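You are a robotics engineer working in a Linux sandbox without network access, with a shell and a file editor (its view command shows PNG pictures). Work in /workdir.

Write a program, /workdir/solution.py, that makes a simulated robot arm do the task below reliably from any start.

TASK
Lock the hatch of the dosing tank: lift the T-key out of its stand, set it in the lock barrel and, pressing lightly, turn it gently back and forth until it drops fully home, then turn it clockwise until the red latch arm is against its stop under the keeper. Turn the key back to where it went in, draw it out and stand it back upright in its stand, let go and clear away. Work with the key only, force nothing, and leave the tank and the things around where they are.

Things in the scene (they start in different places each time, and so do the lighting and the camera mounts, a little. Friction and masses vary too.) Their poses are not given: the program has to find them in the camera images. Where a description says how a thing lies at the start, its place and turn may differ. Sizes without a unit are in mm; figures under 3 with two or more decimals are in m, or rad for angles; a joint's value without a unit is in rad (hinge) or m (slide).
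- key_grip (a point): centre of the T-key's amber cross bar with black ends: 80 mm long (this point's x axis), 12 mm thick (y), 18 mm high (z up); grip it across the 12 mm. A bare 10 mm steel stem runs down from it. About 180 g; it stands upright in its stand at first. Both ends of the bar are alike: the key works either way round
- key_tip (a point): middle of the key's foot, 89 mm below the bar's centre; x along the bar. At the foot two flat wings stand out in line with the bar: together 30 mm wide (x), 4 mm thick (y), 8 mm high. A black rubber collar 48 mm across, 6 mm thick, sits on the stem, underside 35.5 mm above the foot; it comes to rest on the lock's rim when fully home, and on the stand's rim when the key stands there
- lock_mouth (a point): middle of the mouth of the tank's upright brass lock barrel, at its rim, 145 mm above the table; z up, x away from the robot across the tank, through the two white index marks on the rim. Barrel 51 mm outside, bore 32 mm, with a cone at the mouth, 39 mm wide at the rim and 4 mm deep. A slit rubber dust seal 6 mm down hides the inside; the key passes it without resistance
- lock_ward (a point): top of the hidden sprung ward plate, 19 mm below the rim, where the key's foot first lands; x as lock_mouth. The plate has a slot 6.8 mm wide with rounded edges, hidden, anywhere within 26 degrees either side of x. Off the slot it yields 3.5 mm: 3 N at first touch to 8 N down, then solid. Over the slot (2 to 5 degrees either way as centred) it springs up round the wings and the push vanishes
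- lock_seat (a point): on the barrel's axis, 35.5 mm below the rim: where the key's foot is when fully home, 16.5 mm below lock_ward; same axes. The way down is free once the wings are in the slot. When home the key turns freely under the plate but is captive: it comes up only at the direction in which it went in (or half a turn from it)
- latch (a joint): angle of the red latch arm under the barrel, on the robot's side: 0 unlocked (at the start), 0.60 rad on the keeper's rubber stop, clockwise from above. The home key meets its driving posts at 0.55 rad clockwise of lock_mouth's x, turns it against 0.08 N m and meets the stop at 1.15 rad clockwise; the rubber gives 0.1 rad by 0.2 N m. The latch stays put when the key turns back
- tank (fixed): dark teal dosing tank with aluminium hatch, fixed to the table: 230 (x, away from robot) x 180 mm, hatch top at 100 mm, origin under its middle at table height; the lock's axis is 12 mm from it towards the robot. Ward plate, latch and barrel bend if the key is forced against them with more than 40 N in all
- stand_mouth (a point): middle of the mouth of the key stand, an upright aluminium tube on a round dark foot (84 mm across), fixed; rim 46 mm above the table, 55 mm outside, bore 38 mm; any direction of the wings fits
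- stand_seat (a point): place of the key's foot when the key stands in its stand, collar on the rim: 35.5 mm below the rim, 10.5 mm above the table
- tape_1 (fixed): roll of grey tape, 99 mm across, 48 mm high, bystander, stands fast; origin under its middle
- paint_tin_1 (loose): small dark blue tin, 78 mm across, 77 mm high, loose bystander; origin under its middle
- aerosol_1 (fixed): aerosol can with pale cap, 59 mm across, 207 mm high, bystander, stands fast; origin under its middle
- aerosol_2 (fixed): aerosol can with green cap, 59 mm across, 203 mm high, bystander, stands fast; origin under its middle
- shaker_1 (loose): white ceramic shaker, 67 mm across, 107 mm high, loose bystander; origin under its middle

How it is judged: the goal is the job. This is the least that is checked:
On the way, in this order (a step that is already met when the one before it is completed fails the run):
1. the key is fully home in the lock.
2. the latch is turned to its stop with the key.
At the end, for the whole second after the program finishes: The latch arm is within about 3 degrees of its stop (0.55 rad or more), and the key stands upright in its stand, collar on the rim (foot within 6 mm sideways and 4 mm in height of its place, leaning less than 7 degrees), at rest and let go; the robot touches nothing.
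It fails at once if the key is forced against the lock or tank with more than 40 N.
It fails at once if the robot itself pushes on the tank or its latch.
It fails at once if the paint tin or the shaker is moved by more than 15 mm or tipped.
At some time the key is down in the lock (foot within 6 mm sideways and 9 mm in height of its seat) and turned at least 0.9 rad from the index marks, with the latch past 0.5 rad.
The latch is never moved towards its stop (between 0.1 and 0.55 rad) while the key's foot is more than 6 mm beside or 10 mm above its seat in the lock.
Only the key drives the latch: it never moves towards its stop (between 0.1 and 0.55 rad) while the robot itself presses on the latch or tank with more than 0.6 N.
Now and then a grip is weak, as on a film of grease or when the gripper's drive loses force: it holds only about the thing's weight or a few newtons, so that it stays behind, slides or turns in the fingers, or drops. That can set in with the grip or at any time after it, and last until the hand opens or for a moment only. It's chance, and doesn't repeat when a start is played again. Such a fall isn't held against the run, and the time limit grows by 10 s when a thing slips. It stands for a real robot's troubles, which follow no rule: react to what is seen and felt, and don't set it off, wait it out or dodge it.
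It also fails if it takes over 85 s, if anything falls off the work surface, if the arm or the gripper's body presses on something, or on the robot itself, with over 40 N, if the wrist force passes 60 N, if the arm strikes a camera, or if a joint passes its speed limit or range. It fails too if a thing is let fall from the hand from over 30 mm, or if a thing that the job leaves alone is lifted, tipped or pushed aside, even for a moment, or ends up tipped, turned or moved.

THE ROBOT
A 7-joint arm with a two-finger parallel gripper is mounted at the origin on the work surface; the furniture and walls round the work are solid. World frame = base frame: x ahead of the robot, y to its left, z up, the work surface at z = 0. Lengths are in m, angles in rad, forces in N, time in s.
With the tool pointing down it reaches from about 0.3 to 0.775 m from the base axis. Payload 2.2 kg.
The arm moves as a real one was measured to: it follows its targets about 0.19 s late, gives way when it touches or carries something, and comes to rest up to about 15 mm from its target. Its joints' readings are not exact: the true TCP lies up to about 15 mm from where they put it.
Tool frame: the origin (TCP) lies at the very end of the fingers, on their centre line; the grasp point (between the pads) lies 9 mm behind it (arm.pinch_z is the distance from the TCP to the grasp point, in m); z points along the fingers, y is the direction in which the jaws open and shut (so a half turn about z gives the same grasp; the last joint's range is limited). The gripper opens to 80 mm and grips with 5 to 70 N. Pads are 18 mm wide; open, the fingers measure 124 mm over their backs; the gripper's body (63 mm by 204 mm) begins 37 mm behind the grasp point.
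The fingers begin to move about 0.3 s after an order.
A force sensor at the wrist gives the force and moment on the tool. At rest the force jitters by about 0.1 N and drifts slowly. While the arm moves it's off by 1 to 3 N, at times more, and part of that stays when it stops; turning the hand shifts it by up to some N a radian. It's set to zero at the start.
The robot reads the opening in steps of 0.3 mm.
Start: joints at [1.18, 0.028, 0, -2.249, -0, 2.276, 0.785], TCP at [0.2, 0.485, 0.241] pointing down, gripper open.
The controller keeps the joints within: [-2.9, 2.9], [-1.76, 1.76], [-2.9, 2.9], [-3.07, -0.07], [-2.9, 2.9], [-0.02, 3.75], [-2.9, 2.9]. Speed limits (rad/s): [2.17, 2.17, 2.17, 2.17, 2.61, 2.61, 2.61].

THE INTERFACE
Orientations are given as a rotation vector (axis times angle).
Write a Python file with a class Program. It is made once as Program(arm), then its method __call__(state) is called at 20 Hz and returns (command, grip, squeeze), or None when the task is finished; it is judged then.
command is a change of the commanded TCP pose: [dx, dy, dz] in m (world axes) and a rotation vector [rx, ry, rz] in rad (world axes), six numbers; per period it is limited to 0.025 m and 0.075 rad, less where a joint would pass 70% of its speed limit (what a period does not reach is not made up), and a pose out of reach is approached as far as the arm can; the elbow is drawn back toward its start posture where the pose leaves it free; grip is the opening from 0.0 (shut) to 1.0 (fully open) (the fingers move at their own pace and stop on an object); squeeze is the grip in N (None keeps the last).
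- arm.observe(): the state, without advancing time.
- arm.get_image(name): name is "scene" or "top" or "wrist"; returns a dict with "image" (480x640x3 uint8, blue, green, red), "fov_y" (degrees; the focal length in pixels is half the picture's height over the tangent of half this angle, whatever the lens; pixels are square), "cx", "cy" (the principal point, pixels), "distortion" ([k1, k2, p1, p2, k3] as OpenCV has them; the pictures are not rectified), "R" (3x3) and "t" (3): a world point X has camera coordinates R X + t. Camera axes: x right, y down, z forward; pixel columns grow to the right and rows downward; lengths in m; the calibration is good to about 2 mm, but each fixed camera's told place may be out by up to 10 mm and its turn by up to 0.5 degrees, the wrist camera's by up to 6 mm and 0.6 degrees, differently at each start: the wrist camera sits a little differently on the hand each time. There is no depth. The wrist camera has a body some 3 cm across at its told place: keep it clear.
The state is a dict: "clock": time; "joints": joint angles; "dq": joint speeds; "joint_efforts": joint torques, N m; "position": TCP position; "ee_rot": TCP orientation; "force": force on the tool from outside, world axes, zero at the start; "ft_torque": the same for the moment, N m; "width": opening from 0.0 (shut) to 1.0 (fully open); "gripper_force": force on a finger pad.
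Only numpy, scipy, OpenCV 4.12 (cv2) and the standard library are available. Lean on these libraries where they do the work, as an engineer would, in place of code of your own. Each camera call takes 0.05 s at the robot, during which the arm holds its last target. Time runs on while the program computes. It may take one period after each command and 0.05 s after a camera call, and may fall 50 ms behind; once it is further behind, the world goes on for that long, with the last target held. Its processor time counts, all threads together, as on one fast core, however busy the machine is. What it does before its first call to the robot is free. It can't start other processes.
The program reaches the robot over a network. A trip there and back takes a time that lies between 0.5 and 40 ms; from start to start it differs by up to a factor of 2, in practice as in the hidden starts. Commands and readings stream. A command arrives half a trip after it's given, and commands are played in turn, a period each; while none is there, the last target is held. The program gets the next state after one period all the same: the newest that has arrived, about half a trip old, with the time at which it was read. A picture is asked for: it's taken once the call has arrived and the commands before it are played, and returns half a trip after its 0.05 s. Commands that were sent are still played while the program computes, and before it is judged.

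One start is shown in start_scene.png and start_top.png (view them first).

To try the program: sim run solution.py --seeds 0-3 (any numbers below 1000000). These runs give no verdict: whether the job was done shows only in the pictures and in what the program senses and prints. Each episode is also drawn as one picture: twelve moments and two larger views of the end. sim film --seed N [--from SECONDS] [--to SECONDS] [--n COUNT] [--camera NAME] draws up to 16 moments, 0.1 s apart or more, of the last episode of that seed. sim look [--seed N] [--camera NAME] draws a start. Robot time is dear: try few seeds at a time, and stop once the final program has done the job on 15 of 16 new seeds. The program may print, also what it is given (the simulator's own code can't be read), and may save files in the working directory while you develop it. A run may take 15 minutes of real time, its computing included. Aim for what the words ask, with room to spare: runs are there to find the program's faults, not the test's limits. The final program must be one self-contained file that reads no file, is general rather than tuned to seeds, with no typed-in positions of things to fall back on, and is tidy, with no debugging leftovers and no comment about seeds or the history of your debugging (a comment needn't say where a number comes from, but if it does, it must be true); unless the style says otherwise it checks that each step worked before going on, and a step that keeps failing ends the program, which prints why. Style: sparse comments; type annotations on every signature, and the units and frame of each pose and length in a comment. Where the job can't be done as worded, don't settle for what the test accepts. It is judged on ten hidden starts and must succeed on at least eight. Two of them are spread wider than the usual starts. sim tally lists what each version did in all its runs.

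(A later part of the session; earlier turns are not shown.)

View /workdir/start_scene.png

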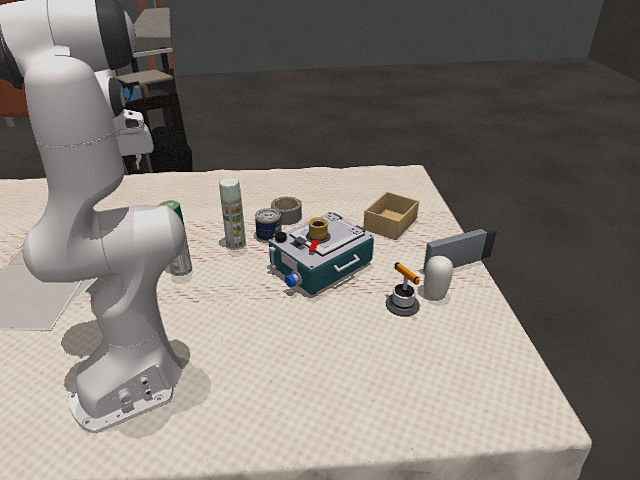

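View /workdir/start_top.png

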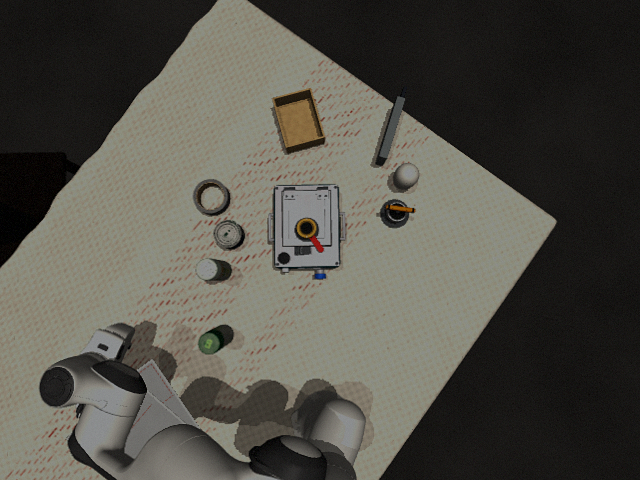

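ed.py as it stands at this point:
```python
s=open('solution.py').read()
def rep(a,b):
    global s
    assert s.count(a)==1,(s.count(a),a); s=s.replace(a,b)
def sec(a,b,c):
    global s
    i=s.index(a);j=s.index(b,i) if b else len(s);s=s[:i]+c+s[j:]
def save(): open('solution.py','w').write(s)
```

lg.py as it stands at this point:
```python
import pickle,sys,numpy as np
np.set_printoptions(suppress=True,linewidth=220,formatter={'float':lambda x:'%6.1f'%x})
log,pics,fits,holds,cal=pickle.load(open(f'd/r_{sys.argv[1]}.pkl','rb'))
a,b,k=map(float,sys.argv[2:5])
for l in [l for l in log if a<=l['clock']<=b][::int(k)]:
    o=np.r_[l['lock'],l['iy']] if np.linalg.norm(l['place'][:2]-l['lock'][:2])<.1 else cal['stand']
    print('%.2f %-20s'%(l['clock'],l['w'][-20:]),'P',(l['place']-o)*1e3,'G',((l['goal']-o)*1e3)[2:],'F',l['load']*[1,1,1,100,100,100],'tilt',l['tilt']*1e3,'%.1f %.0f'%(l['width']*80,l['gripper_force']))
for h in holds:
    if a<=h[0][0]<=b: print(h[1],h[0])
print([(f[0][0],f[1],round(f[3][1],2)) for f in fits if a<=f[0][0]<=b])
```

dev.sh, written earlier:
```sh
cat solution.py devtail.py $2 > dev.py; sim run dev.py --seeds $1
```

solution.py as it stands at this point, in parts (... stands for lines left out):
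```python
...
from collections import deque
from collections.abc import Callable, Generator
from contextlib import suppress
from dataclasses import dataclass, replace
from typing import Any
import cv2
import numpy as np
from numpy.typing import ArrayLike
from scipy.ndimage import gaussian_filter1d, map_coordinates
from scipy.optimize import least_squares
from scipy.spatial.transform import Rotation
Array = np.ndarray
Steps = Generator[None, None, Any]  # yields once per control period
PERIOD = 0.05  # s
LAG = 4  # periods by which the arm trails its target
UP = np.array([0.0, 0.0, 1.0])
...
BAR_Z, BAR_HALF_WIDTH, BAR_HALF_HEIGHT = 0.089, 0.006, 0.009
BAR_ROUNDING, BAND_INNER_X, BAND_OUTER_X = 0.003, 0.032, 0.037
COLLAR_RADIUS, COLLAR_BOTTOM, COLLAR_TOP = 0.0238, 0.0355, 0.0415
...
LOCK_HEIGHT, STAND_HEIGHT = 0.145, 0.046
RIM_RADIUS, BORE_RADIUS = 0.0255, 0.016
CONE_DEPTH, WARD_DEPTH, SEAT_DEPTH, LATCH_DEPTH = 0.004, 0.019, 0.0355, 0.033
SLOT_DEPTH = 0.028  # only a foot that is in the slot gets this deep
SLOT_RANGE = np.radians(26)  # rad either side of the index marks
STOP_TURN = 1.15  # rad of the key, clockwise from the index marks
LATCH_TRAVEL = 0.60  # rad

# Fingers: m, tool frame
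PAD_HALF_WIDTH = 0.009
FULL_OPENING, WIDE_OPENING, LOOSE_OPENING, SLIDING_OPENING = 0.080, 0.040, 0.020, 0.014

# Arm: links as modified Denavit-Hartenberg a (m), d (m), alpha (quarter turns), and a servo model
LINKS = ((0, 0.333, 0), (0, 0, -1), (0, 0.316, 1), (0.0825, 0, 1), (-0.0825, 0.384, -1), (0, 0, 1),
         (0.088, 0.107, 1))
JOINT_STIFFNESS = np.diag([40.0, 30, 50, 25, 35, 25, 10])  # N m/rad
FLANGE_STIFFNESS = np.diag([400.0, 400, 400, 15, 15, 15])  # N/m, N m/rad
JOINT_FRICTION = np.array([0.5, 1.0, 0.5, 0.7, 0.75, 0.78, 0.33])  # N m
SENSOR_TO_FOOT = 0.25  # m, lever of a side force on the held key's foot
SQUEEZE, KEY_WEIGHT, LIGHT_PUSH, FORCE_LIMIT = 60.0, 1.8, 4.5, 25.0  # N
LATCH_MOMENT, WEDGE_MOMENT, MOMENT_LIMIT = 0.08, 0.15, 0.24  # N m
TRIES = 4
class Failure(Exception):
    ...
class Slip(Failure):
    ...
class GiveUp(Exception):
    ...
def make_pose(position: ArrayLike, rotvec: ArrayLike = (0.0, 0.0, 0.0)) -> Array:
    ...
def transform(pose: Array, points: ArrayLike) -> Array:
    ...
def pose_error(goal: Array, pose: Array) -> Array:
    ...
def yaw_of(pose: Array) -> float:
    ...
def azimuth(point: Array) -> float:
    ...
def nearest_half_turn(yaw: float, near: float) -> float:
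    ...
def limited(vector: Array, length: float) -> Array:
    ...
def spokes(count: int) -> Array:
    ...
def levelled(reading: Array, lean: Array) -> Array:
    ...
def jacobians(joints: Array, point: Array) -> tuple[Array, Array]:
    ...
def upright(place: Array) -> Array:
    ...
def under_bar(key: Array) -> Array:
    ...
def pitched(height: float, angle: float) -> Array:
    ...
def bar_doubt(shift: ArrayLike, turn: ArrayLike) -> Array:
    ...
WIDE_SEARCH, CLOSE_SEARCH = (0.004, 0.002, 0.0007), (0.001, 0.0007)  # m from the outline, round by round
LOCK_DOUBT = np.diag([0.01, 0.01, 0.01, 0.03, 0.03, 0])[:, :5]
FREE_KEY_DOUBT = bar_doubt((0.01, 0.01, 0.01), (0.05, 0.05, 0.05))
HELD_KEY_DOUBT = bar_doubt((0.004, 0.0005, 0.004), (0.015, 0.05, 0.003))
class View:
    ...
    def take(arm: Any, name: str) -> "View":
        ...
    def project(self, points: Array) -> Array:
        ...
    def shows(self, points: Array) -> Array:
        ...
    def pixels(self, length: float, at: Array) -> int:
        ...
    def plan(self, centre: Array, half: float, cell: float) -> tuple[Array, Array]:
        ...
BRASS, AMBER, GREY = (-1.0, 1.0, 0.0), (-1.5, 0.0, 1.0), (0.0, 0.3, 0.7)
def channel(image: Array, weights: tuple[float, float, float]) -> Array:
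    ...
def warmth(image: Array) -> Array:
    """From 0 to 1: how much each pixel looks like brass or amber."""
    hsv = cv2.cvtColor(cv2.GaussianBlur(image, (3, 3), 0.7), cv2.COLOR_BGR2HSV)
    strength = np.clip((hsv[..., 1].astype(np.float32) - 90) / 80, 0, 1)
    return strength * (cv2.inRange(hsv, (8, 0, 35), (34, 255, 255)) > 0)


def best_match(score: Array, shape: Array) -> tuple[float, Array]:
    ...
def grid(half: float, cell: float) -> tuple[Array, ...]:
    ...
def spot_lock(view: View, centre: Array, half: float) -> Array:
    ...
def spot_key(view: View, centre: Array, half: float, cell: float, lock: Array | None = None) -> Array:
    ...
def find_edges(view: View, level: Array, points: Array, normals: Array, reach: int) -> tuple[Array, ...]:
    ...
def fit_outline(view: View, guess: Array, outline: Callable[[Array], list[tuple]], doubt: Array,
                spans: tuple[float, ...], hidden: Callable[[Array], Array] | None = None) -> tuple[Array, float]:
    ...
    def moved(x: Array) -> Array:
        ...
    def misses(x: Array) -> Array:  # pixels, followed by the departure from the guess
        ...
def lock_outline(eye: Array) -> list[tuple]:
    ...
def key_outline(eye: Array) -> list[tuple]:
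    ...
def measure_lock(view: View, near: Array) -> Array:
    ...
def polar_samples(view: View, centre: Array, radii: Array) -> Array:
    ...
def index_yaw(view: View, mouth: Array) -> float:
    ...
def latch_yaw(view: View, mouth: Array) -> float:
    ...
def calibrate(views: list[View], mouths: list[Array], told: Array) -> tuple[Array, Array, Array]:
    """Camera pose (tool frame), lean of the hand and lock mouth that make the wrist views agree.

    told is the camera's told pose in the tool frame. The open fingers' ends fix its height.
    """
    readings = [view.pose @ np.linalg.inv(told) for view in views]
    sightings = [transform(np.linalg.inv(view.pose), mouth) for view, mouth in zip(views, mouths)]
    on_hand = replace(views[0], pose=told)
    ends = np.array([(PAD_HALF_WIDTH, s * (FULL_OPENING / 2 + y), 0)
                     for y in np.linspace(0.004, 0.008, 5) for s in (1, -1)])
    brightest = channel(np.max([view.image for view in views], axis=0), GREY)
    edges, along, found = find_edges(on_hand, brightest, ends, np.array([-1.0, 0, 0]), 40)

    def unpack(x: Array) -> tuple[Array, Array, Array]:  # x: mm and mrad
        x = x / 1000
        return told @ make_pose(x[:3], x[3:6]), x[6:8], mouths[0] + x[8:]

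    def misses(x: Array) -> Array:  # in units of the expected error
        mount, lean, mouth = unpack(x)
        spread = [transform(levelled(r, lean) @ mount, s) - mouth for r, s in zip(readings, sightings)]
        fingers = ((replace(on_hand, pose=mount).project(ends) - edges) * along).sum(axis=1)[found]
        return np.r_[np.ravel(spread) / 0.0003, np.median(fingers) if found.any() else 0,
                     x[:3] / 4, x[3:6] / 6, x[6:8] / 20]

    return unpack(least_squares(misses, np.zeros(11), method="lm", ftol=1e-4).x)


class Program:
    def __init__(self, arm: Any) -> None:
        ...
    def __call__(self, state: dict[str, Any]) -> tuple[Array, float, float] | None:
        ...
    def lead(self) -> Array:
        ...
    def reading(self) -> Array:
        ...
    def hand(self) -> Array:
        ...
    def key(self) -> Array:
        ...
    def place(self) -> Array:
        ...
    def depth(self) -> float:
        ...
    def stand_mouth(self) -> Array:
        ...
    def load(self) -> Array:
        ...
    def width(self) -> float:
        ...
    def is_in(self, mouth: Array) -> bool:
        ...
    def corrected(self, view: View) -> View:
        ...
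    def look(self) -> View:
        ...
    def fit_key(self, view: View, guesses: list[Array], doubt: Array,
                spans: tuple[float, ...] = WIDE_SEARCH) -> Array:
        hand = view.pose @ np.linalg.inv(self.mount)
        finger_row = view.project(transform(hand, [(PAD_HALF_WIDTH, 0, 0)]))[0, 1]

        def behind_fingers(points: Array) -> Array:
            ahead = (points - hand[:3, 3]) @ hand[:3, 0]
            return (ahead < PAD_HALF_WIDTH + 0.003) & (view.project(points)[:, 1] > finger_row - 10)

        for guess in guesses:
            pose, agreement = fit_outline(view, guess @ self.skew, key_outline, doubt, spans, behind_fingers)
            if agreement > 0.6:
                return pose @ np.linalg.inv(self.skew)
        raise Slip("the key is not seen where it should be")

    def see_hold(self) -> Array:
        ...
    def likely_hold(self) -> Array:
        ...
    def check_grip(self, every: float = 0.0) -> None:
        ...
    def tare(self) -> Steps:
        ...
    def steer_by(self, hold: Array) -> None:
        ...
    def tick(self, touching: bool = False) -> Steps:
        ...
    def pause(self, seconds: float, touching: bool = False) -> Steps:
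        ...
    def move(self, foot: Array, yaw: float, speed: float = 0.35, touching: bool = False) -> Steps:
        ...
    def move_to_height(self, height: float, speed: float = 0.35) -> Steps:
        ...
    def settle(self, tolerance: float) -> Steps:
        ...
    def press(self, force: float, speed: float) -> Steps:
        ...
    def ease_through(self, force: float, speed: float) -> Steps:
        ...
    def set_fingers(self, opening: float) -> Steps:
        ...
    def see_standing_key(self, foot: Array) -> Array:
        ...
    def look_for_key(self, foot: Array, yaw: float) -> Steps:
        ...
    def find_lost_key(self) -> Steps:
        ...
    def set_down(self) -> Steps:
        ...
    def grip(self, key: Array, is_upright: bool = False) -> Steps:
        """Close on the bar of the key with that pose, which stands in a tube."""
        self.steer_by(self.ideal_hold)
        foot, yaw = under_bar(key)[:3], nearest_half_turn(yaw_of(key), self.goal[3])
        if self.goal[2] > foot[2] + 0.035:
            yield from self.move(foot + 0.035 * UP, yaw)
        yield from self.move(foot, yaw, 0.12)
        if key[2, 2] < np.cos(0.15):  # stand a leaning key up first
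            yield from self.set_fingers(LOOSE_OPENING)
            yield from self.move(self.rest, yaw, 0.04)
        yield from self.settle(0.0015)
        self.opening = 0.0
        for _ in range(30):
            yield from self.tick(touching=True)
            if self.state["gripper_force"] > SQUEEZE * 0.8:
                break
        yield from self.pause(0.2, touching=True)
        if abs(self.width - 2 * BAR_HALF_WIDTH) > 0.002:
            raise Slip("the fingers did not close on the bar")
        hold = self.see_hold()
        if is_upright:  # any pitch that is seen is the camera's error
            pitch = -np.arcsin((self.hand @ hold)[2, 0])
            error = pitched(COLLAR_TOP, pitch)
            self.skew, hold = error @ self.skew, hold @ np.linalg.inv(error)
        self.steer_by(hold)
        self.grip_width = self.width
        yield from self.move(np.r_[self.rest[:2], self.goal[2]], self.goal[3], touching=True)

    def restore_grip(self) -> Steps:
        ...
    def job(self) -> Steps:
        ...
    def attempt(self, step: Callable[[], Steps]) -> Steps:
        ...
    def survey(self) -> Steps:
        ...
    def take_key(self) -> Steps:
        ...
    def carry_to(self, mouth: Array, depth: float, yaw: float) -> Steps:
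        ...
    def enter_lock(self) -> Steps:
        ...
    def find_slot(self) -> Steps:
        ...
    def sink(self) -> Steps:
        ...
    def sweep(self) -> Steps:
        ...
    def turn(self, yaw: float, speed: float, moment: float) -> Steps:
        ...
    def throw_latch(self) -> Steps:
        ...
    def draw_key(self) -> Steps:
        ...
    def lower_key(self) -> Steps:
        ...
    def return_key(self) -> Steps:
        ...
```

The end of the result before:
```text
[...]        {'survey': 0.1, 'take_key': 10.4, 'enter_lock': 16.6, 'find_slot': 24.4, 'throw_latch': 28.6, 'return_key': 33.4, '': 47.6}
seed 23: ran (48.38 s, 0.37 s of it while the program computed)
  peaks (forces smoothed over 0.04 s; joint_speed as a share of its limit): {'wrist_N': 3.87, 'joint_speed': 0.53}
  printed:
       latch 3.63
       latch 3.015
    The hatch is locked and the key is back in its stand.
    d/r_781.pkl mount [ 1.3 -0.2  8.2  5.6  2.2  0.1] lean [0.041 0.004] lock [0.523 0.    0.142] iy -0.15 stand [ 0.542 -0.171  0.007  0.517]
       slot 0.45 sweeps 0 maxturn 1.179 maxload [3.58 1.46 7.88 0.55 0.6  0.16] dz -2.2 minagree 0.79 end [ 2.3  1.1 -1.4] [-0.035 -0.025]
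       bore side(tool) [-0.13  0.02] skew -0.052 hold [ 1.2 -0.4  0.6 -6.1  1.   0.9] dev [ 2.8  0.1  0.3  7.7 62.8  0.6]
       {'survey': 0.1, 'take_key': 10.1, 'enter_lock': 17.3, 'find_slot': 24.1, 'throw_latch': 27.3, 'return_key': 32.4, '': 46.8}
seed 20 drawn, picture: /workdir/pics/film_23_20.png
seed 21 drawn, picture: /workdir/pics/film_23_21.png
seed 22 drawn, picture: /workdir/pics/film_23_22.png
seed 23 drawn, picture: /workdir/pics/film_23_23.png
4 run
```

```bash
cd /workdir; python3 - <<'E'
from ed import *
rep("PAD_HALF_WIDTH = 0.009\n","PAD_HALF_WIDTH, PAD_END_Z = 0.009, -0.003  # the pads' edge that faces the wrist camera\n")
rep("s * (FULL_OPENING / 2 + y), 0)","s * (FULL_OPENING / 2 + y), PAD_END_Z)")
rep("[(PAD_HALF_WIDTH, 0, 0)]","[(PAD_HALF_WIDTH, 0, PAD_END_Z)]")
rep("# any pitch that is seen is the camera's error","# any pitch that is seen is an error of measurement")
save()
E
for s in $(seq 40 59); do sim look --seed $s --camera top; done | awk '{print $2}' > l.txt
python3 - <<'E'
import pickle,glob,solution as S
from solution import *
Q=[];bm=S.best_match
def b(*a): r=bm(*a);Q.append(r[0]);return r
S.best_match=b
V=[]
for f in glob.glob('d/r_*.pkl'):
    d=pickle.load(open(f,'rb'))[1][1][1];V.append(View(d['image'],d['K'],d['D'],d['pose']))
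V+=[replace(V[0],image=cv2.imread(f.strip())) for f in open('l.txt')]
for v in V:
    o=[];c=v.pose[:2,3]
    Q.clear();m=spot_lock(v,np.r_[c,.145],.5);o.append(max(Q))
    Q.clear();k=spot_key(v,np.r_[c,.0105],.6,.003,m);o.append(max(Q))
    for P,fn in((m,lambda w:spot_lock(w,np.r_[c,.145],.5)),(k[:3]+.089*UP,lambda w:spot_key(w,np.r_[c,.0105],.6,.003,m))):
        im=v.image.copy();cv2.circle(im,v.project(P[None])[0].astype(int).tolist(),20,(0,0,0),-1);Q.clear()
        with suppress(Failure):fn(replace(v,image=im))
        o.append(max(Q))
    print('lock %.2f vs %.2f key %.2f vs %.2f'%(o[0],o[2],o[1],o[3]),m[:2].round(2),k[:2].round(2))
E
sed -n '1,135p' solution.py
```

```text
lock 0.88 vs 0.15 key 0.80 vs 0.19 [ 0.53 -0.05] [ 0.39 -0.27]
lock 0.86 vs 0.14 key 0.84 vs 0.05 [0.55 0.03] [ 0.41 -0.16]
lock 0.86 vs 0.15 key 0.78 vs 0.13 [ 0.59 -0.02] [ 0.47 -0.22]
lock 0.89 vs 0.15 key 0.79 vs 0.41 [ 0.49 -0.06] [ 0.39 -0.27]
lock 0.88 vs 0.15 key 0.82 vs 0.54 [0.53 0.  ] [ 0.56 -0.26]
lock 0.87 vs 0.17 key 0.79 vs 0.38 [ 0.55 -0.05] [ 0.49 -0.31]
lock 0.87 vs 0.16 key 0.58 vs 0.31 [ 0.48 -0.1 ] [ 0.37 -0.34]
lock 0.89 vs 0.16 key 0.80 vs 0.04 [0.57 0.05] [ 0.46 -0.25]
lock 0.84 vs 0.16 key 0.77 vs 0.21 [ 0.5 -0. ] [ 0.47 -0.4 ]
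lock 0.81 vs 0.16 key 0.78 vs 0.05 [0.59 0.01] [ 0.54 -0.23]
lock 0.89 vs 0.16 key 0.86 vs 0.39 [0.52 0.  ] [ 0.54 -0.17]
lock 0.86 vs 0.16 key 0.78 vs 0.33 [ 0.49 -0.  ] [ 0.4 -0.2]
lock 0.87 vs 0.16 key 0.80 vs 0.22 [ 0.6 -0. ] [ 0.43 -0.37]
lock 0.84 vs 0.16 key 0.83 vs 0.09 [ 0.55 -0.05] [ 0.42 -0.3 ]
lock 0.65 vs 0.16 key 0.66 vs 0.31 [0.49 0.1 ] [ 0.46 -0.29]
lock 0.81 vs 0.16 key 0.76 vs 0.14 [ 0.5  -0.04] [ 0.45 -0.26]
lock 0.76 vs 0.16 key 0.75 vs 0.05 [ 0.53 -0.01] [ 0.44 -0.23]
lock 0.65 vs 0.16 key 0.64 vs 0.01 [ 0.52 -0.02] [ 0.47 -0.18]
lock 0.86 vs 0.16 key 0.80 vs 0.55 [ 0.49 -0.05] [ 0.45 -0.33]
lock 0.87 vs 0.15 key 0.80 vs 0.51 [ 0.54 -0.1 ] [ 0.51 -0.31]
lock 0.89 vs 0.16 key 0.81 vs 0.06 [ 0.48 -0.07] [ 0.52 -0.33]
lock 0.86 vs 0.16 key 0.81 vs 0.11 [ 0.52 -0.01] [ 0.57 -0.28]
lock 0.87 vs 0.16 key 0.78 vs 0.11 [0.62 0.11] [ 0.56 -0.29]
lock 0.87 vs 0.14 key 0.79 vs 0.08 [0.47 0.06] [ 0.42 -0.17]
lock 0.83 vs 0.14 key 0.73 vs 0.03 [0.46 0.06] [ 0.35 -0.39]
lock 0.88 vs 0.16 key 0.80 vs 0.43 [ 0.56 -0.05] [ 0.39 -0.33]
lock 0.86 vs 0.14 key 0.78 vs 0.16 [0.49 0.08] [ 0.46 -0.25]
lock 0.86 vs 0.15 key 0.79 vs 0.27 [0.58 0.  ] [ 0.58 -0.28]
lock 0.87 vs 0.15 key 0.80 vs 0.30 [0.43 0.09] [ 0.4  -0.37]
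lock 0.61 vs 0.16 key 0.62 vs 0.16 [ 0.57 -0.06] [ 0.33 -0.37]
lock 0.88 vs 0.14 key 0.74 vs 0.05 [0.5  0.05] [ 0.47 -0.28]
lock 0.86 vs 0.16 key 0.77 vs 0.08 [ 0.56 -0.01] [ 0.55 -0.18]
lock 0.89 vs 0.16 key 0.77 vs 0.12 [0.48 0.05] [ 0.5  -0.42]
lock 0.80 vs 0.16 key 0.64 vs 0.07 [ 0.58 -0.01] [ 0.46 -0.35]
lock 0.73 vs 0.16 key 0.80 vs 0.07 [0.56 0.14] [ 0.51 -0.16]
"""Lock the dosing tank's hatch with the T-key and stand the key back in its stand.

Units are m, rad, s, N and N m. Points and poses (4x4) are in the world frame unless a
comment names another. The key frame has its origin at the foot, x along the bar and z up
the stem. A yaw is anticlockwise from world x, seen from above.
"""
from collections import deque
from collections.abc import Callable, Generator
from contextlib import suppress
from dataclasses import dataclass, replace
from typing import Any

import cv2
import numpy as np
from numpy.typing import ArrayLike
from scipy.ndimage import gaussian_filter1d, map_coordinates
from scipy.optimize import least_squares
from scipy.spatial.transform import Rotation

Array = np.ndarray
Steps = Generator[None, None, Any]  # yields once per control period

PERIOD = 0.05  # s
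LAG = 4  # periods by which the arm trails its target
UP = np.array([0.0, 0.0, 1.0])

# Key: m, key frame
BAR_Z, BAR_HALF_WIDTH, BAR_HALF_HEIGHT = 0.089, 0.006, 0.009
BAR_ROUNDING, BAND_INNER_X, BAND_OUTER_X = 0.003, 0.032, 0.037
COLLAR_RADIUS, COLLAR_BOTTOM, COLLAR_TOP = 0.0238, 0.0355, 0.0415

# Lock and stand: m; heights above the table, depths below the rim
LOCK_HEIGHT, STAND_HEIGHT = 0.145, 0.046
RIM_RADIUS, BORE_RADIUS = 0.0255, 0.016
CONE_DEPTH, WARD_DEPTH, SEAT_DEPTH, LATCH_DEPTH = 0.004, 0.019, 0.0355, 0.033
SLOT_DEPTH = 0.028  # only a foot that is in the slot gets this deep
SLOT_RANGE = np.radians(26)  # rad either side of the index marks
STOP_TURN = 1.15  # rad of the key, clockwise from the index marks
LATCH_TRAVEL = 0.60  # rad

# Fingers: m, tool frame
PAD_HALF_WIDTH, PAD_END_Z = 0.009, -0.003  # the pads' edge that faces the wrist camera
FULL_OPENING, WIDE_OPENING, LOOSE_OPENING, SLIDING_OPENING = 0.080, 0.040, 0.020, 0.014

# Arm: links as modified Denavit-Hartenberg a (m), d (m), alpha (quarter turns), and a servo model
LINKS = ((0, 0.333, 0), (0, 0, -1), (0, 0.316, 1), (0.0825, 0, 1), (-0.0825, 0.384, -1), (0, 0, 1),
         (0.088, 0.107, 1))
JOINT_STIFFNESS = np.diag([40.0, 30, 50, 25, 35, 25, 10])  # N m/rad
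FLANGE_STIFFNESS = np.diag([400.0, 400, 400, 15, 15, 15])  # N/m, N m/rad
JOINT_FRICTION = np.array([0.5, 1.0, 0.5, 0.7, 0.75, 0.78, 0.33])  # N m
SENSOR_TO_FOOT = 0.25  # m, lever of a side force on the held key's foot

SQUEEZE, KEY_WEIGHT, LIGHT_PUSH, FORCE_LIMIT = 60.0, 1.8, 4.5, 25.0  # N
LATCH_MOMENT, WEDGE_MOMENT, MOMENT_LIMIT = 0.08, 0.15, 0.24  # N m
TRIES = 4


class Failure(Exception):
    """A step did not work."""


class Slip(Failure):
    """The key is no longer held as it was gripped."""


class GiveUp(Exception):
    """The job cannot be finished."""


def make_pose(position: ArrayLike, rotvec: ArrayLike = (0.0, 0.0, 0.0)) -> Array:
    pose = np.eye(4)
    pose[:3, :3] = cv2.Rodrigues(np.array(rotvec, float))[0]
    pose[:3, 3] = position
    return pose


def transform(pose: Array, points: ArrayLike) -> Array:
    return np.asarray(points) @ pose[:3, :3].T + pose[:3, 3]


def pose_error(goal: Array, pose: Array) -> Array:
    """Shift (m) and rotation vector (rad) from pose to goal, in their common frame."""
    turn = Rotation.from_matrix(goal[:3, :3] @ pose[:3, :3].T)
    return np.r_[goal[:3, 3] - pose[:3, 3], turn.as_rotvec()]


def yaw_of(pose: Array) -> float:
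    return float(np.arctan2(pose[1, 0], pose[0, 0]))


def azimuth(point: Array) -> float:
    return float(np.arctan2(point[1], point[0]))


def nearest_half_turn(yaw: float, near: float) -> float:
    return near + (yaw - near + np.pi / 2) % np.pi - np.pi / 2


def limited(vector: Array, length: float) -> Array:
    return vector * length / max(np.linalg.norm(vector), length)


def spokes(count: int) -> Array:
    angles = np.linspace(0, 2 * np.pi, count, endpoint=False)
    return np.c_[np.cos(angles), np.sin(angles), np.zeros(count)]


def levelled(reading: Array, lean: Array) -> Array:
    """TCP pose corrected by lean, the readings' error (rad) about the radial and tangential axes."""
    radial = np.r_[reading[:2, 3], 0.0] / np.linalg.norm(reading[:2, 3])
    hand = make_pose(reading[:3, 3], lean[0] * radial + lean[1] * np.array([-radial[1], radial[0], 0]))
    hand[:3, :3] = hand[:3, :3] @ reading[:3, :3]
    return hand


def jacobians(joints: Array, point: Array) -> tuple[Array, Array]:
    """Jacobians (world axes) of the flange and of a point carried by the hand."""
    frames = [np.eye(4)]
    for (a, d, alpha), angle in zip(LINKS, joints):
        link = make_pose((a, 0, 0), (alpha * np.pi / 2, 0, 0)) @ make_pose(d * UP, angle * UP)
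        frames.append(frames[-1] @ link)
    axes, origins = np.array(frames)[1:, :3, 2], np.array(frames)[1:, :3, 3]
    return tuple(np.c_[np.cross(axes, at - origins), axes].T for at in (origins[-1], point))


def upright(place: Array) -> Array:
    """Pose for x, y, z and yaw."""
    return make_pose(place[:3], place[3] * UP)


def under_bar(key: Array) -> Array:
    """Foot x, y, z and yaw that the key would have if it hung straight from its bar."""
    return np.r_[transform(key, BAR_Z * UP) - BAR_Z * UP, yaw_of(key)]
```

```bash
cd /workdir; python3 - <<'E'
from ed import *
rep("""    hsv = cv2.cvtColor(cv2.GaussianBlur(image, (3, 3), 0.7), cv2.COLOR_BGR2HSV)
""","""    tint = np.array(cv2.mean(image)[:3]) + 1
    balanced = cv2.transform(image, np.diag(np.sqrt(tint.min() / tint)))  # halves the light's colour cast
    hsv = cv2.cvtColor(cv2.GaussianBlur(balanced, (3, 3), 0.7), cv2.COLOR_BGR2HSV)
""")
save()
E
python3 - <<'E'
import pickle,glob,solution as S
from solution import *
Q=[];bm=S.best_match
def b(*a): r=bm(*a);Q.append(r[0]);return r
S.best_match=b
V=[];O=[]
for f in glob.glob('d/r_*.pkl'):
    d=pickle.load(open(f,'rb'))[1][1][1];V.append(View(d['image'],d['K'],d['D'],d['pose']))
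V+=[replace(V[0],image=cv2.imread(f.strip())) for f in open('l.txt')]
for g in ((1,1,1),(.85,.97,1.08),(1.12,1,.9),(.6,.6,.6)):
  O=[]
  for v in V:
    v=replace(v,image=cv2.transform(v.image,np.diag(np.array(g,float))))
    o=[];c=v.pose[:2,3]
    Q.clear();m=spot_lock(v,np.r_[c,.145],.5);o.append(max(Q))
    Q.clear();k=spot_key(v,np.r_[c,.0105],.6,.003,m);o.append(max(Q))
    for P,fn in((m,lambda w:spot_lock(w,np.r_[c,.145],.5)),(k[:3]+.089*UP,lambda w:spot_key(w,np.r_[c,.0105],.6,.003,m))):
        im=v.image.copy();cv2.circle(im,v.project(P[None])[0].astype(int).tolist(),20,(0,0,0),-1);Q.clear()
        with suppress(Failure):fn(replace(v,image=im))
        o.append(max(Q))
    O.append(o)
  O=np.array(O);print(g,O[:,:2].min(0).round(2),O[:,2:].max(0).round(2),(O[:,:2]-O[:,2:]).min(0).round(2))
E
md5sum solution.py; sh dev.sh 100-103
```

```text
(1, 1, 1) [0.56 0.52] [0.16 0.39] [0.4  0.31]
(0.85, 0.97, 1.08) [0.72 0.61] [0.16 0.53] [0.56 0.26]
(1.12, 1, 0.9) [0.41 0.43] [0.17 0.26] [0.25 0.34]
(0.6, 0.6, 0.6) [0.56 0.52] [0.17 0.31] [0.4  0.31]
7d8b1aeccb5385067fbd66bec7541b52  solution.py
seed 100: ran (51.32 s, 0.33 s of it while the program computed)
  peaks (forces smoothed over 0.04 s; joint_speed as a share of its limit): {'wrist_N': 3.49, 'joint_speed': 0.55}
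  printed:
       latch 3.595
       latch 2.98
    The hatch is locked and the key is back in its stand.
    d/r_6332.pkl mount [ 4.   1.   1.   6.  -1.9 -0. ] lean [0.043 0.006] lock [0.47  0.029 0.145] iy -0.18 stand [ 0.528 -0.372  0.011  1.127]
       slot 0.44 sweeps 0 maxturn 1.170 maxload [2.47 2.65 5.19 0.5  0.5  0.18] dz -2.7 minagree 0.82 end [ 1.5  1.9 -1.4] [-0.021 -0.033]
       bore side(tool) [-0.48  0.2 ] skew -0.048 hold [ 0.  -0.4  0.  -4.9 -0.7  0.6] dev [ 2.8  0.2  0.6  3.9 56.5  0.3]
       {'survey': 0.1, 'take_key': 9.9, 'enter_lock': 18.5, 'find_slot': 26.4, 'throw_latch': 29.3, 'return_key': 34.2, '': 49.8}
seed 101: ran (49.04 s, 0.37 s of it while the program computed)
  peaks (forces smoothed over 0.04 s; joint_speed as a share of its limit): {'wrist_N': 3.24, 'joint_speed': 0.52}
  printed:
       latch 3.831
       latch 3.22
    The hatch is locked and the key is back in its stand.
    d/r_4893.pkl mount [2.8 0.2 1.7 5.  0.8 0.3] lean [0.04  0.007] lock [ 0.48  -0.063  0.145] iy 0.05 stand [ 0.392 -0.233  0.009  0.325]
       slot 0.41 sweeps 0 maxturn 1.181 maxload [2.   1.26 4.53 0.37 0.44 0.19] dz -2.1 minagree 0.79 end [ 1.3  1.6 -1.2] [-0.036 -0.027]
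       bore side(tool) [0.13 0.06] skew -0.053 hold [  0.6  -0.3   0.8  -1.6 -14.    0.5] dev [ 2.7  0.1  1.2  6.5 89.5  0.3]
       {'survey': 0.1, 'take_key': 10.2, 'enter_lock': 17.4, 'find_slot': 24.6, 'throw_latch': 27.7, 'return_key': 32.7, '': 47.5}
seed 102: ran (49.0 s, 0.38 s of it while the program computed)
  peaks (forces smoothed over 0.04 s; joint_speed as a share of its limit): {'wrist_N': 5.63, 'joint_speed': 0.52}
  printed:
       latch 3.709
       latch 3.098
    The hatch is locked and the key is back in its stand.
    d/r_6597.pkl mount [-1.6  1.6 -6.4  6.5 -0.7  1.6] lean [0.042 0.007] lock [0.477 0.009 0.146] iy -0.07 stand [ 0.401 -0.175  0.009 -0.557]
       slot 0.27 sweeps 0 maxturn 1.176 maxload [3.91 1.77 9.78 0.41 0.81 0.18] dz -1.8 minagree 0.86 end [ 3.  -0.  -0.9] [-0.032 -0.006]
       bore side(tool) [0.54 0.09] skew -0.029 hold [ 0.5 -0.6 -1.5  0.8 -0.1  0.3] dev [ 1.6  0.1  0.3  3.9 32.9  0.1]
       {'survey': 0.1, 'take_key': 10.0, 'enter_lock': 16.2, 'find_slot': 23.7, 'throw_latch': 27.8, 'return_key': 32.7, '': 47.4}
seed 103: ran (48.73 s, 0.37 s of it while the program computed)
  peaks (forces smoothed over 0.04 s; joint_speed as a share of its limit): {'wrist_N': 3.41, 'joint_speed': 0.52}
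  printed:
       latch 3.94
       latch 3.316
    The hatch is locked and the key is back in its stand.
    d/r_3628.pkl mount [ 2.8 -1.9 -1.   6.5  0.1  1.4] lean [0.036 0.005] lock [ 0.482 -0.014  0.146] iy 0.14 stand [ 0.375 -0.27   0.009 -0.679]
       slot -0.16 sweeps 0 maxturn 1.168 maxload [2.46 1.91 5.46 0.49 0.59 0.16] dz -1.6 minagree 0.74 end [ 2.1 -0.7 -0. ] [-0.035  0.   ]
       bore side(tool) [0.05 0.35] skew -0.035 hold [ 0.1  0.  -1.5  9.7 -0.8  0.3] dev [ 2.   0.1  0.5  6.2 39.9  0.3]
       {'survey': 0.1, 'take_key': 10.0, 'enter_lock': 16.4, 'find_slot': 23.9, 'throw_latch': 29.8, 'return_key': 33.4, '': 47.2}
seed 100 drawn, picture: /workdir/pics/film_27_100.png
seed 101 drawn, picture: /workdir/pics/film_27_101.png
seed 102 drawn, picture: /workdir/pics/film_27_102.png
seed 103 drawn, picture: /workdir/pics/film_27_103.png
4 run
```

```bash
cd /workdir; sh dev.sh 104-107 | grep -v "survey'"
```

```text
seed 104: ran (53.68 s, 0.41 s of it while the program computed)
  peaks (forces smoothed over 0.04 s; joint_speed as a share of its limit): {'wrist_N': 3.23, 'joint_speed': 0.52}
  printed:
       latch 3.643
    16.9 s, enter_lock: the grip has lost its force
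       latch 3.019
    The hatch is locked and the key is back in its stand.
    d/r_4969.pkl mount [ 3.5  2.1  2.   5.3 -4.6  0.5] lean [0.042 0.004] lock [0.583 0.114 0.145] iy -0.15 stand [ 0.548 -0.197  0.01  -0.279]
       slot 0.45 sweeps 0 maxturn 1.171 maxload [1.83 1.67 5.08 0.33 0.39 0.19] dz -2.9 minagree 0.00 end [ 2.7 -0.5 -1. ] [-0.035 -0.006]
       bore side(tool) [-0.09  0.01] skew -0.038 hold [-0.6 -0.6 -0.9 -1.5  0.3  0.7] dev [ 1.7  1.8 14.  23.8 42.4  5. ]
seed 105: ran (51.15 s, 0.36 s of it while the program computed)
  peaks (forces smoothed over 0.04 s; joint_speed as a share of its limit): {'wrist_N': 5.43, 'joint_speed': 0.53}
  printed:
       latch 3.805
       latch 3.185
    The hatch is locked and the key is back in its stand.
    d/r_2912.pkl mount [-0.4 -4.9  1.6  2.2 -2.6  1.1] lean [0.04  0.006] lock [0.522 0.082 0.145] iy 0.01 stand [ 0.425 -0.25   0.008 -1.432]
       slot -0.07 sweeps 0 maxturn 1.448 maxload [3.11 2.48 8.02 0.44 0.69 0.19] dz -1.3 minagree 0.71 end [ 1.5 -0.9 -0.5] [-0.022  0.009]
       bore side(tool) [1.01 0.19] skew -0.018 hold [ 0.1 -0.1 -1.7 -2.   0.4 -0.2] dev [ 1.1  0.1  0.4  5.5 26.7  0.1]
seed 106: ran (49.54 s, 0.37 s of it while the program computed)
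  peaks (forces smoothed over 0.04 s; joint_speed as a share of its limit): {'wrist_N': 4.75, 'joint_speed': 0.53}
  printed:
       latch 3.77
       latch 3.155
    The hatch is locked and the key is back in its stand.
    d/r_9551.pkl mount [-0.2 -0.9  2.4 -1.6 -2.8 -0.1] lean [0.041 0.005] lock [ 0.526 -0.004  0.145] iy -0.01 stand [ 0.475 -0.181  0.009 -1.378]
       slot -0.31 sweeps 0 maxturn 1.371 maxload [3.27 2.93 9.26 0.56 0.66 0.15] dz -2.0 minagree 0.82 end [ 1.3 -0.1 -1.2] [-0.02   0.007]
       bore side(tool) [0.35 0.15] skew -0.016 hold [ 0.7  0.1 -0.6  6.9  1.1  0.4] dev [ 1.   0.1  0.4  3.6 17.9  0.1]
seed 107: ran (50.93 s, 0.42 s of it while the program computed)
  peaks (forces smoothed over 0.04 s; joint_speed as a share of its limit): {'wrist_N': 3.44, 'joint_speed': 0.54}
  printed:
       latch 3.888
       latch 3.272
    The hatch is locked and the key is back in its stand.
    d/r_5574.pkl mount [ 1.1 -1.6 -2.2 -1.  -5.3  0.4] lean [0.041 0.007] lock [ 0.475 -0.095  0.145] iy 0.10 stand [ 0.481 -0.393  0.009  1.22 ]
       slot 0.23 sweeps 0 maxturn 1.178 maxload [2.89 2.82 4.7  0.61 0.67 0.19] dz -2.1 minagree 0.77 end [ 0.5  2.4 -0.1] [-0.017 -0.033]
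       bore side(tool) [ 0.12 -0.17] skew -0.049 hold [  1.1  -0.1  -1.1 -13.2  -3.3   0.4] dev [ 2.7  0.1  0.4  3.2 61.   0.5]
seed 104 drawn, picture: /workdir/pics/film_31_104.png
seed 105 drawn, picture: /workdir/pics/film_31_105.png
seed 106 drawn, picture: /workdir/pics/film_31_106.png
seed 107 drawn, picture: /workdir/pics/film_31_107.png
4 run
```

```bash
cd /workdir; sh dev.sh 108-111 | grep -v "survey'"
```

```text
seed 108: ran (54.84 s, 0.38 s of it while the program computed)
  peaks (forces smoothed over 0.04 s; joint_speed as a share of its limit): {'wrist_N': 3.19, 'joint_speed': 0.52}
  printed:
       latch 3.731
       latch 3.107
    37.4 s, return_key: the key moved in the fingers
    The hatch is locked and the key is back in its stand.
    d/r_9567.pkl mount [ 4.6  1.  -3.5  4.1 -1.4  0.2] lean [0.041 0.007] lock [0.47  0.034 0.146] iy -0.06 stand [ 0.523 -0.338  0.011 -0.439]
       slot -0.06 sweeps 0 maxturn 1.169 maxload [2.23 1.52 4.86 0.41 0.47 0.16] dz -2.0 minagree 0.00 end [ 2.2 -0.2 -0.9] [-0.037 -0.001]
       bore side(tool) [0.09 0.11] skew -0.039 hold [ 1.  -0.1 -0.6  2.8 -7.8  0.9] dev [ 2.7  0.5  3.5 23.  72.6 10. ]
seed 109: ran (51.88 s, 1.13 s of it while the program computed)
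  peaks (forces smoothed over 0.04 s; joint_speed as a share of its limit): {'wrist_N': 4.75, 'joint_speed': 0.52}
  printed:
       latch 3.718
       latch 3.111
    The hatch is locked and the key is back in its stand.
    d/r_1394.pkl mount [-0.8 -4.9  2.9  6.9 -5.4  0.2] lean [0.042 0.004] lock [ 0.578 -0.     0.144] iy -0.07 stand [ 0.399 -0.293  0.008  0.153]
       slot 0.45 sweeps 0 maxturn 1.169 maxload [2.9  1.84 5.75 0.32 0.77 0.19] dz -1.5 minagree 0.00 end [ 2.3  1.2 -1.3] [-0.042 -0.017]
       bore side(tool) [0.05 0.04] skew -0.041 hold [ 0.8 -0.2 -0.6  3.2 18.7 -1.4] dev [ 2.2  0.5  0.9 19.6 27.5 21.6]
seed 110: ran (52.95 s, 0.35 s of it while the program computed)
  peaks (forces smoothed over 0.04 s; joint_speed as a share of its limit): {'wrist_N': 3.81, 'joint_speed': 0.52}
  printed:
       latch 3.796
       latch 3.172
    The hatch is locked and the key is back in its stand.
    d/r_8507.pkl mount [ 4.   0.2  3.9  2.4 -5.9  0.4] lean [0.04  0.005] lock [0.592 0.104 0.145] iy 0.00 stand [ 0.38  -0.361  0.009 -0.235]
       slot -0.00 sweeps 0 maxturn 1.171 maxload [3.63 2.13 6.61 0.58 0.64 0.17] dz -2.4 minagree 0.81 end [ 2.8 -0.8 -1.2] [-0.04  -0.003]
       bore side(tool) [-0.06  0.04] skew -0.049 hold [ 0.4 -0.2 -0.8 -2.4  0.8  0.8] dev [ 2.7  0.1  0.3  4.9 54.2  0.3]
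seed 111: ran (50.38 s, 0.39 s of it while the program computed)
  peaks (forces smoothed over 0.04 s; joint_speed as a share of its limit): {'wrist_N': 4.29, 'joint_speed': 0.53}
  printed:
       latch 3.866
       latch 3.246
    The hatch is locked and the key is back in its stand.
    d/r_6630.pkl mount [ 2.6 -1.2  1.2 -0.6 -5.6  0.3] lean [0.042 0.004] lock [ 0.601 -0.039  0.145] iy 0.07 stand [ 0.475 -0.206  0.01   1.021]
       slot 0.45 sweeps 0 maxturn 1.175 maxload [1.95 1.51 5.23 0.32 0.45 0.2 ] dz -2.6 minagree 0.80 end [ 1.6  2.5 -1.4] [-0.03  -0.037]
       bore side(tool) [-0.08  0.  ] skew -0.061 hold [ 1.2 -0.4 -0.4 -7.7 -0.5  0.6] dev [ 3.3  0.1  0.6  1.3 68.5  0.4]
seed 108 drawn, picture: /workdir/pics/film_35_108.png
seed 109 drawn, picture: /workdir/pics/film_35_109.png
seed 110 drawn, picture: /workdir/pics/film_35_110.png
seed 111 drawn, picture: /workdir/pics/film_35_111.png
4 run
```

```bash
cd /workdir; sim run solution.py --seeds 112-115; md5sum solution.py; python3 lg.py 9567 16 42 1 | grep '^\[ ' | cut -c1-100; echo; python3 lg.py 1394 16 52 1 | grep '^\[' | cut -c1-900 | tail -8; python3 - <<'E'
import cv2,glob,numpy as np
T=[]
for s in range(100,116):
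    im=cv2.imread(glob.glob(f'pics/film_*_{s}.png')[0])[675:]
    t=np.hstack([cv2.resize(im[60:350,170:380],(180,300)),cv2.resize(im[50:330,740:1020],(300,300),interpolation=cv2.INTER_CUBIC)]);cv2.putText(t,str(s),(5,20),0,.7,(0,0,255),2);T.append(t)
cv2.imwrite('m.png',np.vstack([np.hstack(T[i:i+4]) for i in range(0,16,4)]))
E
sim tally | tail -20
```

View /workdir/m.png

```text
seed 112: ran (50.92 s, 0.29 s of it while the program computed)
  peaks (forces smoothed over 0.04 s; joint_speed as a share of its limit): {'wrist_N': 4.37, 'joint_speed': 0.53}
  printed:
    The hatch is locked and the key is back in its stand.
seed 113: ran (50.03 s, 0.29 s of it while the program computed)
  peaks (forces smoothed over 0.04 s; joint_speed as a share of its limit): {'wrist_N': 4.47, 'joint_speed': 0.52}
  printed:
    The hatch is locked and the key is back in its stand.
seed 114: ran (48.81 s, 0.27 s of it while the program computed)
  peaks (forces smoothed over 0.04 s; joint_speed as a share of its limit): {'wrist_N': 3.34, 'joint_speed': 0.53}
  printed:
    The hatch is locked and the key is back in its stand.
seed 115: ran (50.32 s, 0.32 s of it while the program computed)
  peaks (forces smoothed over 0.04 s; joint_speed as a share of its limit): {'wrist_N': 3.92, 'joint_speed': 0.55}
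  printed:
    The hatch is locked and the key is back in its stand.
seed 112 drawn, picture: /workdir/pics/film_39_112.png
seed 113 drawn, picture: /workdir/pics/film_39_113.png
seed 114 drawn, picture: /workdir/pics/film_39_114.png
seed 115 drawn, picture: /workdir/pics/film_39_115.png
4 run
7d8b1aeccb5385067fbd66bec7541b52  solution.py
[  -1.1   -0.2   -0.5    1.1   37.8    0.8] (16.43, 'take_key/grip/pause')
[   0.8   -0.2   -0.5    0.0   -1.8    0.9] (17.26, 'enter_lock/pause')
[   0.9   -0.2   -0.5    0.2   -0.2    0.9] (17.99, 'enter_lock/pause')
[   0.9   -0.1   -0.6    0.9   -0.2    0.9] (21.73, 'enter_lock/carry_to/pause')
[   1.1   -0.1   -0.6    1.4   -9.7    0.9] (24.46, 'find_slot/sink/ease_through')
[   1.1   -0.1   -0.7    2.4  -12.0    0.9] (24.99, 'find_slot/sink/ease_through')
[   0.9   -0.1   -0.5    3.2  -10.1    0.8] (25.52, 'find_slot/sink/ease_through')
[   0.9   -0.2   -0.7    0.8    5.3    0.9] (26.55, 'find_slot/sweep')
[   1.1   -0.1   -1.3   -5.6  -20.6    1.1] (27.57, 'find_slot/sweep')
[   1.1   -0.1   -0.4    0.7  -27.4    0.9] (28.86, 'find_slot/sink/ease_through')
[   1.0   -0.1   -0.6   -0.2  -30.3    0.9] (29.29, 'find_slot/sink/ease_through')
[   1.0   -0.1   -0.7    5.1  -16.0    0.8] (30.32, 'throw_latch/turn')
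[   1.0   -0.2   -0.6   11.6  -18.8    0.5] (31.36, 'throw_latch/turn')
[   0.9   -0.2   -0.4   -4.0  -34.9    1.0] (33.04, 'throw_latch/turn/pause')
[   0.9   -0.1   -0.4    3.2  -21.5    0.9] (34.05, 'return_key/draw_key/turn')
[   1.0   -0.1   -0.3    5.3   -2.3    0.8] (35.08, 'return_key/draw_key/turn')
[   1.3   -0.1   -0.3    5.2   29.5    0.8] (35.72, 'return_key/draw_key/turn')
[   1.3   -0.1    0.1    3.1   14.5    0.9] (36.25, 'return_key/draw_key/ease_through')
[   1.1   -0.1    1.8    0.3  -31.6    1.5] (36.78, 'return_key/draw_key/ease_through')
[   1.1   -0.2    2.2    0.1  -19.3    1.4] (37.32, 'return_key/draw_key/ease_through')
[   1.3   -0.1    2.9    0.5   13.9    1.4] (37.9, 'return_key/restore_grip/pause')
[   1.6    0.4    2.3   24.2   13.0   10.8] (39.48, 'return_key/restore_grip/set_down/pause')
[   1.0   -0.1   -1.4   20.5   -5.0    0.1] (40.91, 'return_key/restore_grip/grip/pause')
[   1.1   -0.1   -1.6   20.4   -8.3    0.1] (41.43, 'return_key/draw_key/ease_through')
[   0.8   -0.1   -1.0   20.2   -7.5    0.0] (41.97, 'return_key/draw_key/ease_through')

[   0.7   -0.2   -0.4    2.4   19.2   -1.4] (36.04, 'return_key/draw_key/turn')
[   0.7   -0.3   -0.4    2.3   18.9   -1.4] (37.33, 'return_key/draw_key/turn')
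[   0.8   -0.2   -0.7    3.8   18.0   -1.4] (37.86, 'return_key/draw_key/ease_through')
[   0.8   -0.2   -0.5    7.6   12.8   -1.6] (38.39, 'return_key/draw_key/ease_through')
[   0.8   -0.2   -0.5    3.3   20.8   -1.4] (38.92, 'return_key/draw_key/ease_through')
[   0.8   -0.2   -0.5    3.1   20.9   -1.4] (42.71, 'return_key/carry_to/pause')
[   0.7   -0.7   -0.3   -1.4   19.9   20.7] (47.44, 'return_key/lower_key')
[(17.05, 7, 0.54), (17.05, 7, 0.0), (17.05, 7, 0.54), (17.05, 7, 0.0), (17.05, 7, 0.57), (17.05, 7, 0.0), (17.05, 7, 0.0), (17.05, 7, 0.54), (17.05, 7, 0.67), (18.03, 8, 0.85), (18.77, 9, 0.88), (22.3, 10, 0.9), (25.78, 11, 0.88), (26.32, 12, 0.88), (26.85, 13, 0.85), (27.38, 14, 0.85), (27.92, 15, 0.81), (28.45, 16, 0.77), (28.98, 17, 0.77), (28.98, 18, 0.64), (29.99, 19, 0.77), (31.02, 20, 0.85), (32.06, 21, 0.81), (33.99, 22, 0.86), (35.01, 24, 0.69), (36.04, 25, 0.85), (37.33, 26, 0.83), (37.86, 27, 0.89), (38.39, 28, 0.71), (38.92, 29, 0.92), (42.71, 30, 0.87), (47.44, 31, 0.54), (47.44, 31, 0.54), (47.44, 31, 0.54), (47.44, 31, 0.54), (47.44, 31, 0.0), (47.44, 31, 0.0), (47.44, 31, 0.54), (47.44, 31, 0.54), (47.44, 31, 0.0), (47.44, 31, 0.54), (47.44, 31, 0.0), (47.44, 31, 0.4), (47.44, 31, 0.27), (47.44, 31, 0.0), (47.44, 31, 0.54), (47.44, 31, 0.0), (47.44, 31, 0.42), (47.44, 31,
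versions 1-4: 5 runs
version 5, dev.py: 4 runs, on seeds 2-5; peak wrist force 7 N, highest fall 0 mm, largest shift of a thing to be left alone 0 mm
version 6, dev.py: 1 runs, on seeds 6; peak wrist force 4 N, highest fall 4 mm, largest shift of a thing to be left alone 0 mm
version 7, dev.py: 1 runs, on seeds 7; peak wrist force 13 N, highest fall 7 mm, largest shift of a thing to be left alone 0 mm
version 8, dev.py: 1 runs, on seeds 7; peak wrist force 3 N, highest fall 6 mm, largest shift of a thing to be left alone 0 mm
version 9, dev.py: 1 runs, on seeds 8; peak wrist force 3 N, highest fall 93 mm, largest shift of a thing to be left alone 0 mm
version 10, dev.py: 1 runs, on seeds 7; peak wrist force 4 N, highest fall 5 mm, largest shift of a thing to be left alone 0 mm
version 11, dev.py: 1 runs, on seeds 8; peak wrist force 14 N, highest fall 6 mm, largest shift of a thing to be left alone 0 mm
version 12, dev.py: 1 runs, on seeds 8; peak wrist force 4 N, highest fall 0 mm, largest shift of a thing to be left alone 0 mm
version 13, dev.py: 3 runs, on seeds 9-11; peak wrist force 6 N, highest fall 10 mm, largest shift of a thing to be left alone 0 mm
version 14, dev.py: 4 runs, on seeds 20-23; peak wrist force 5 N, highest fall 0 mm, largest shift of a thing to be left alone 0 mm
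version 15, dev.py: 12 runs, on seeds 100-111; peak wrist force 6 N, highest fall 0 mm, largest shift of a thing to be left alone 0 mm
version 16, solution.py as it stands: 4 runs, on seeds 112-115; peak wrist force 4 N, highest fall 0 mm, largest shift of a thing to be left alone 0 mm
```

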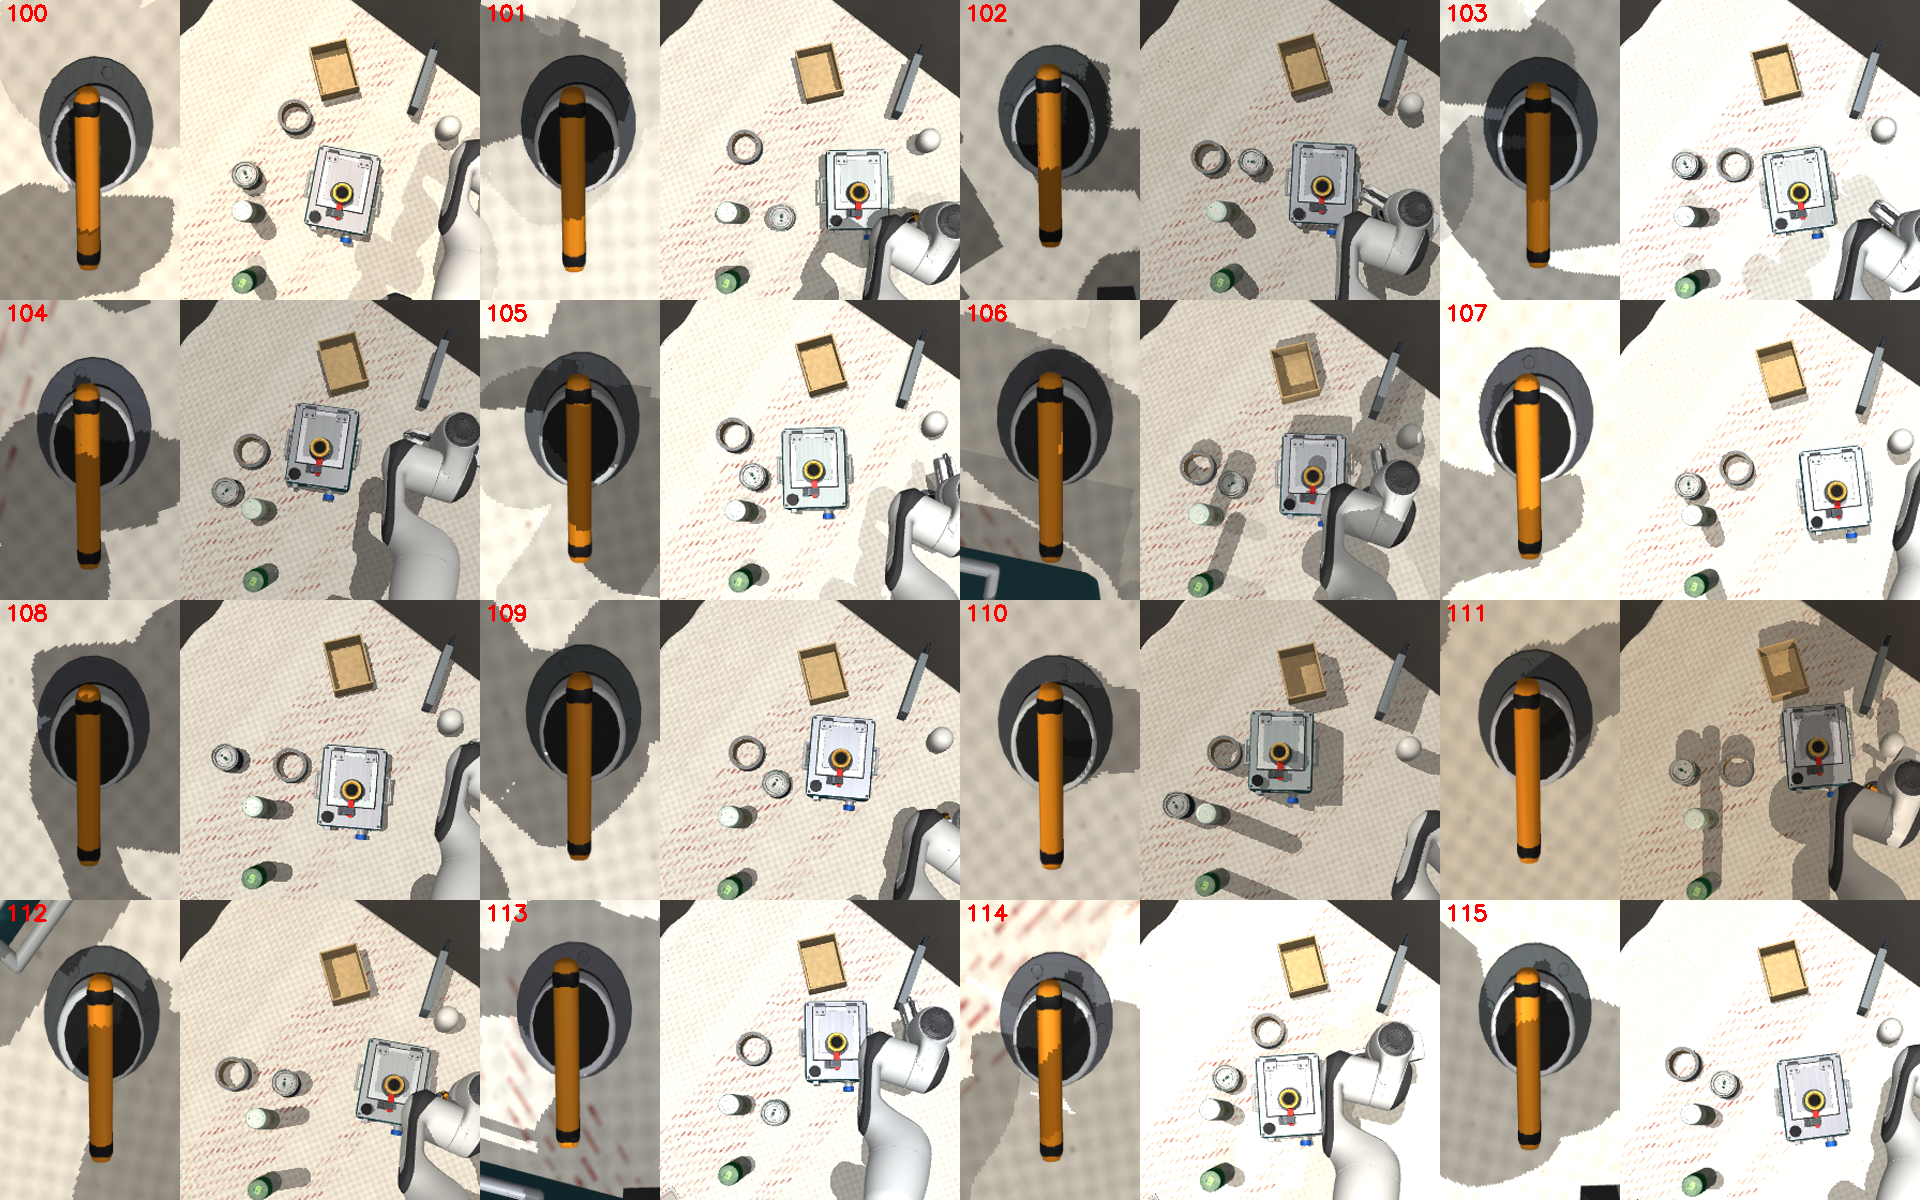

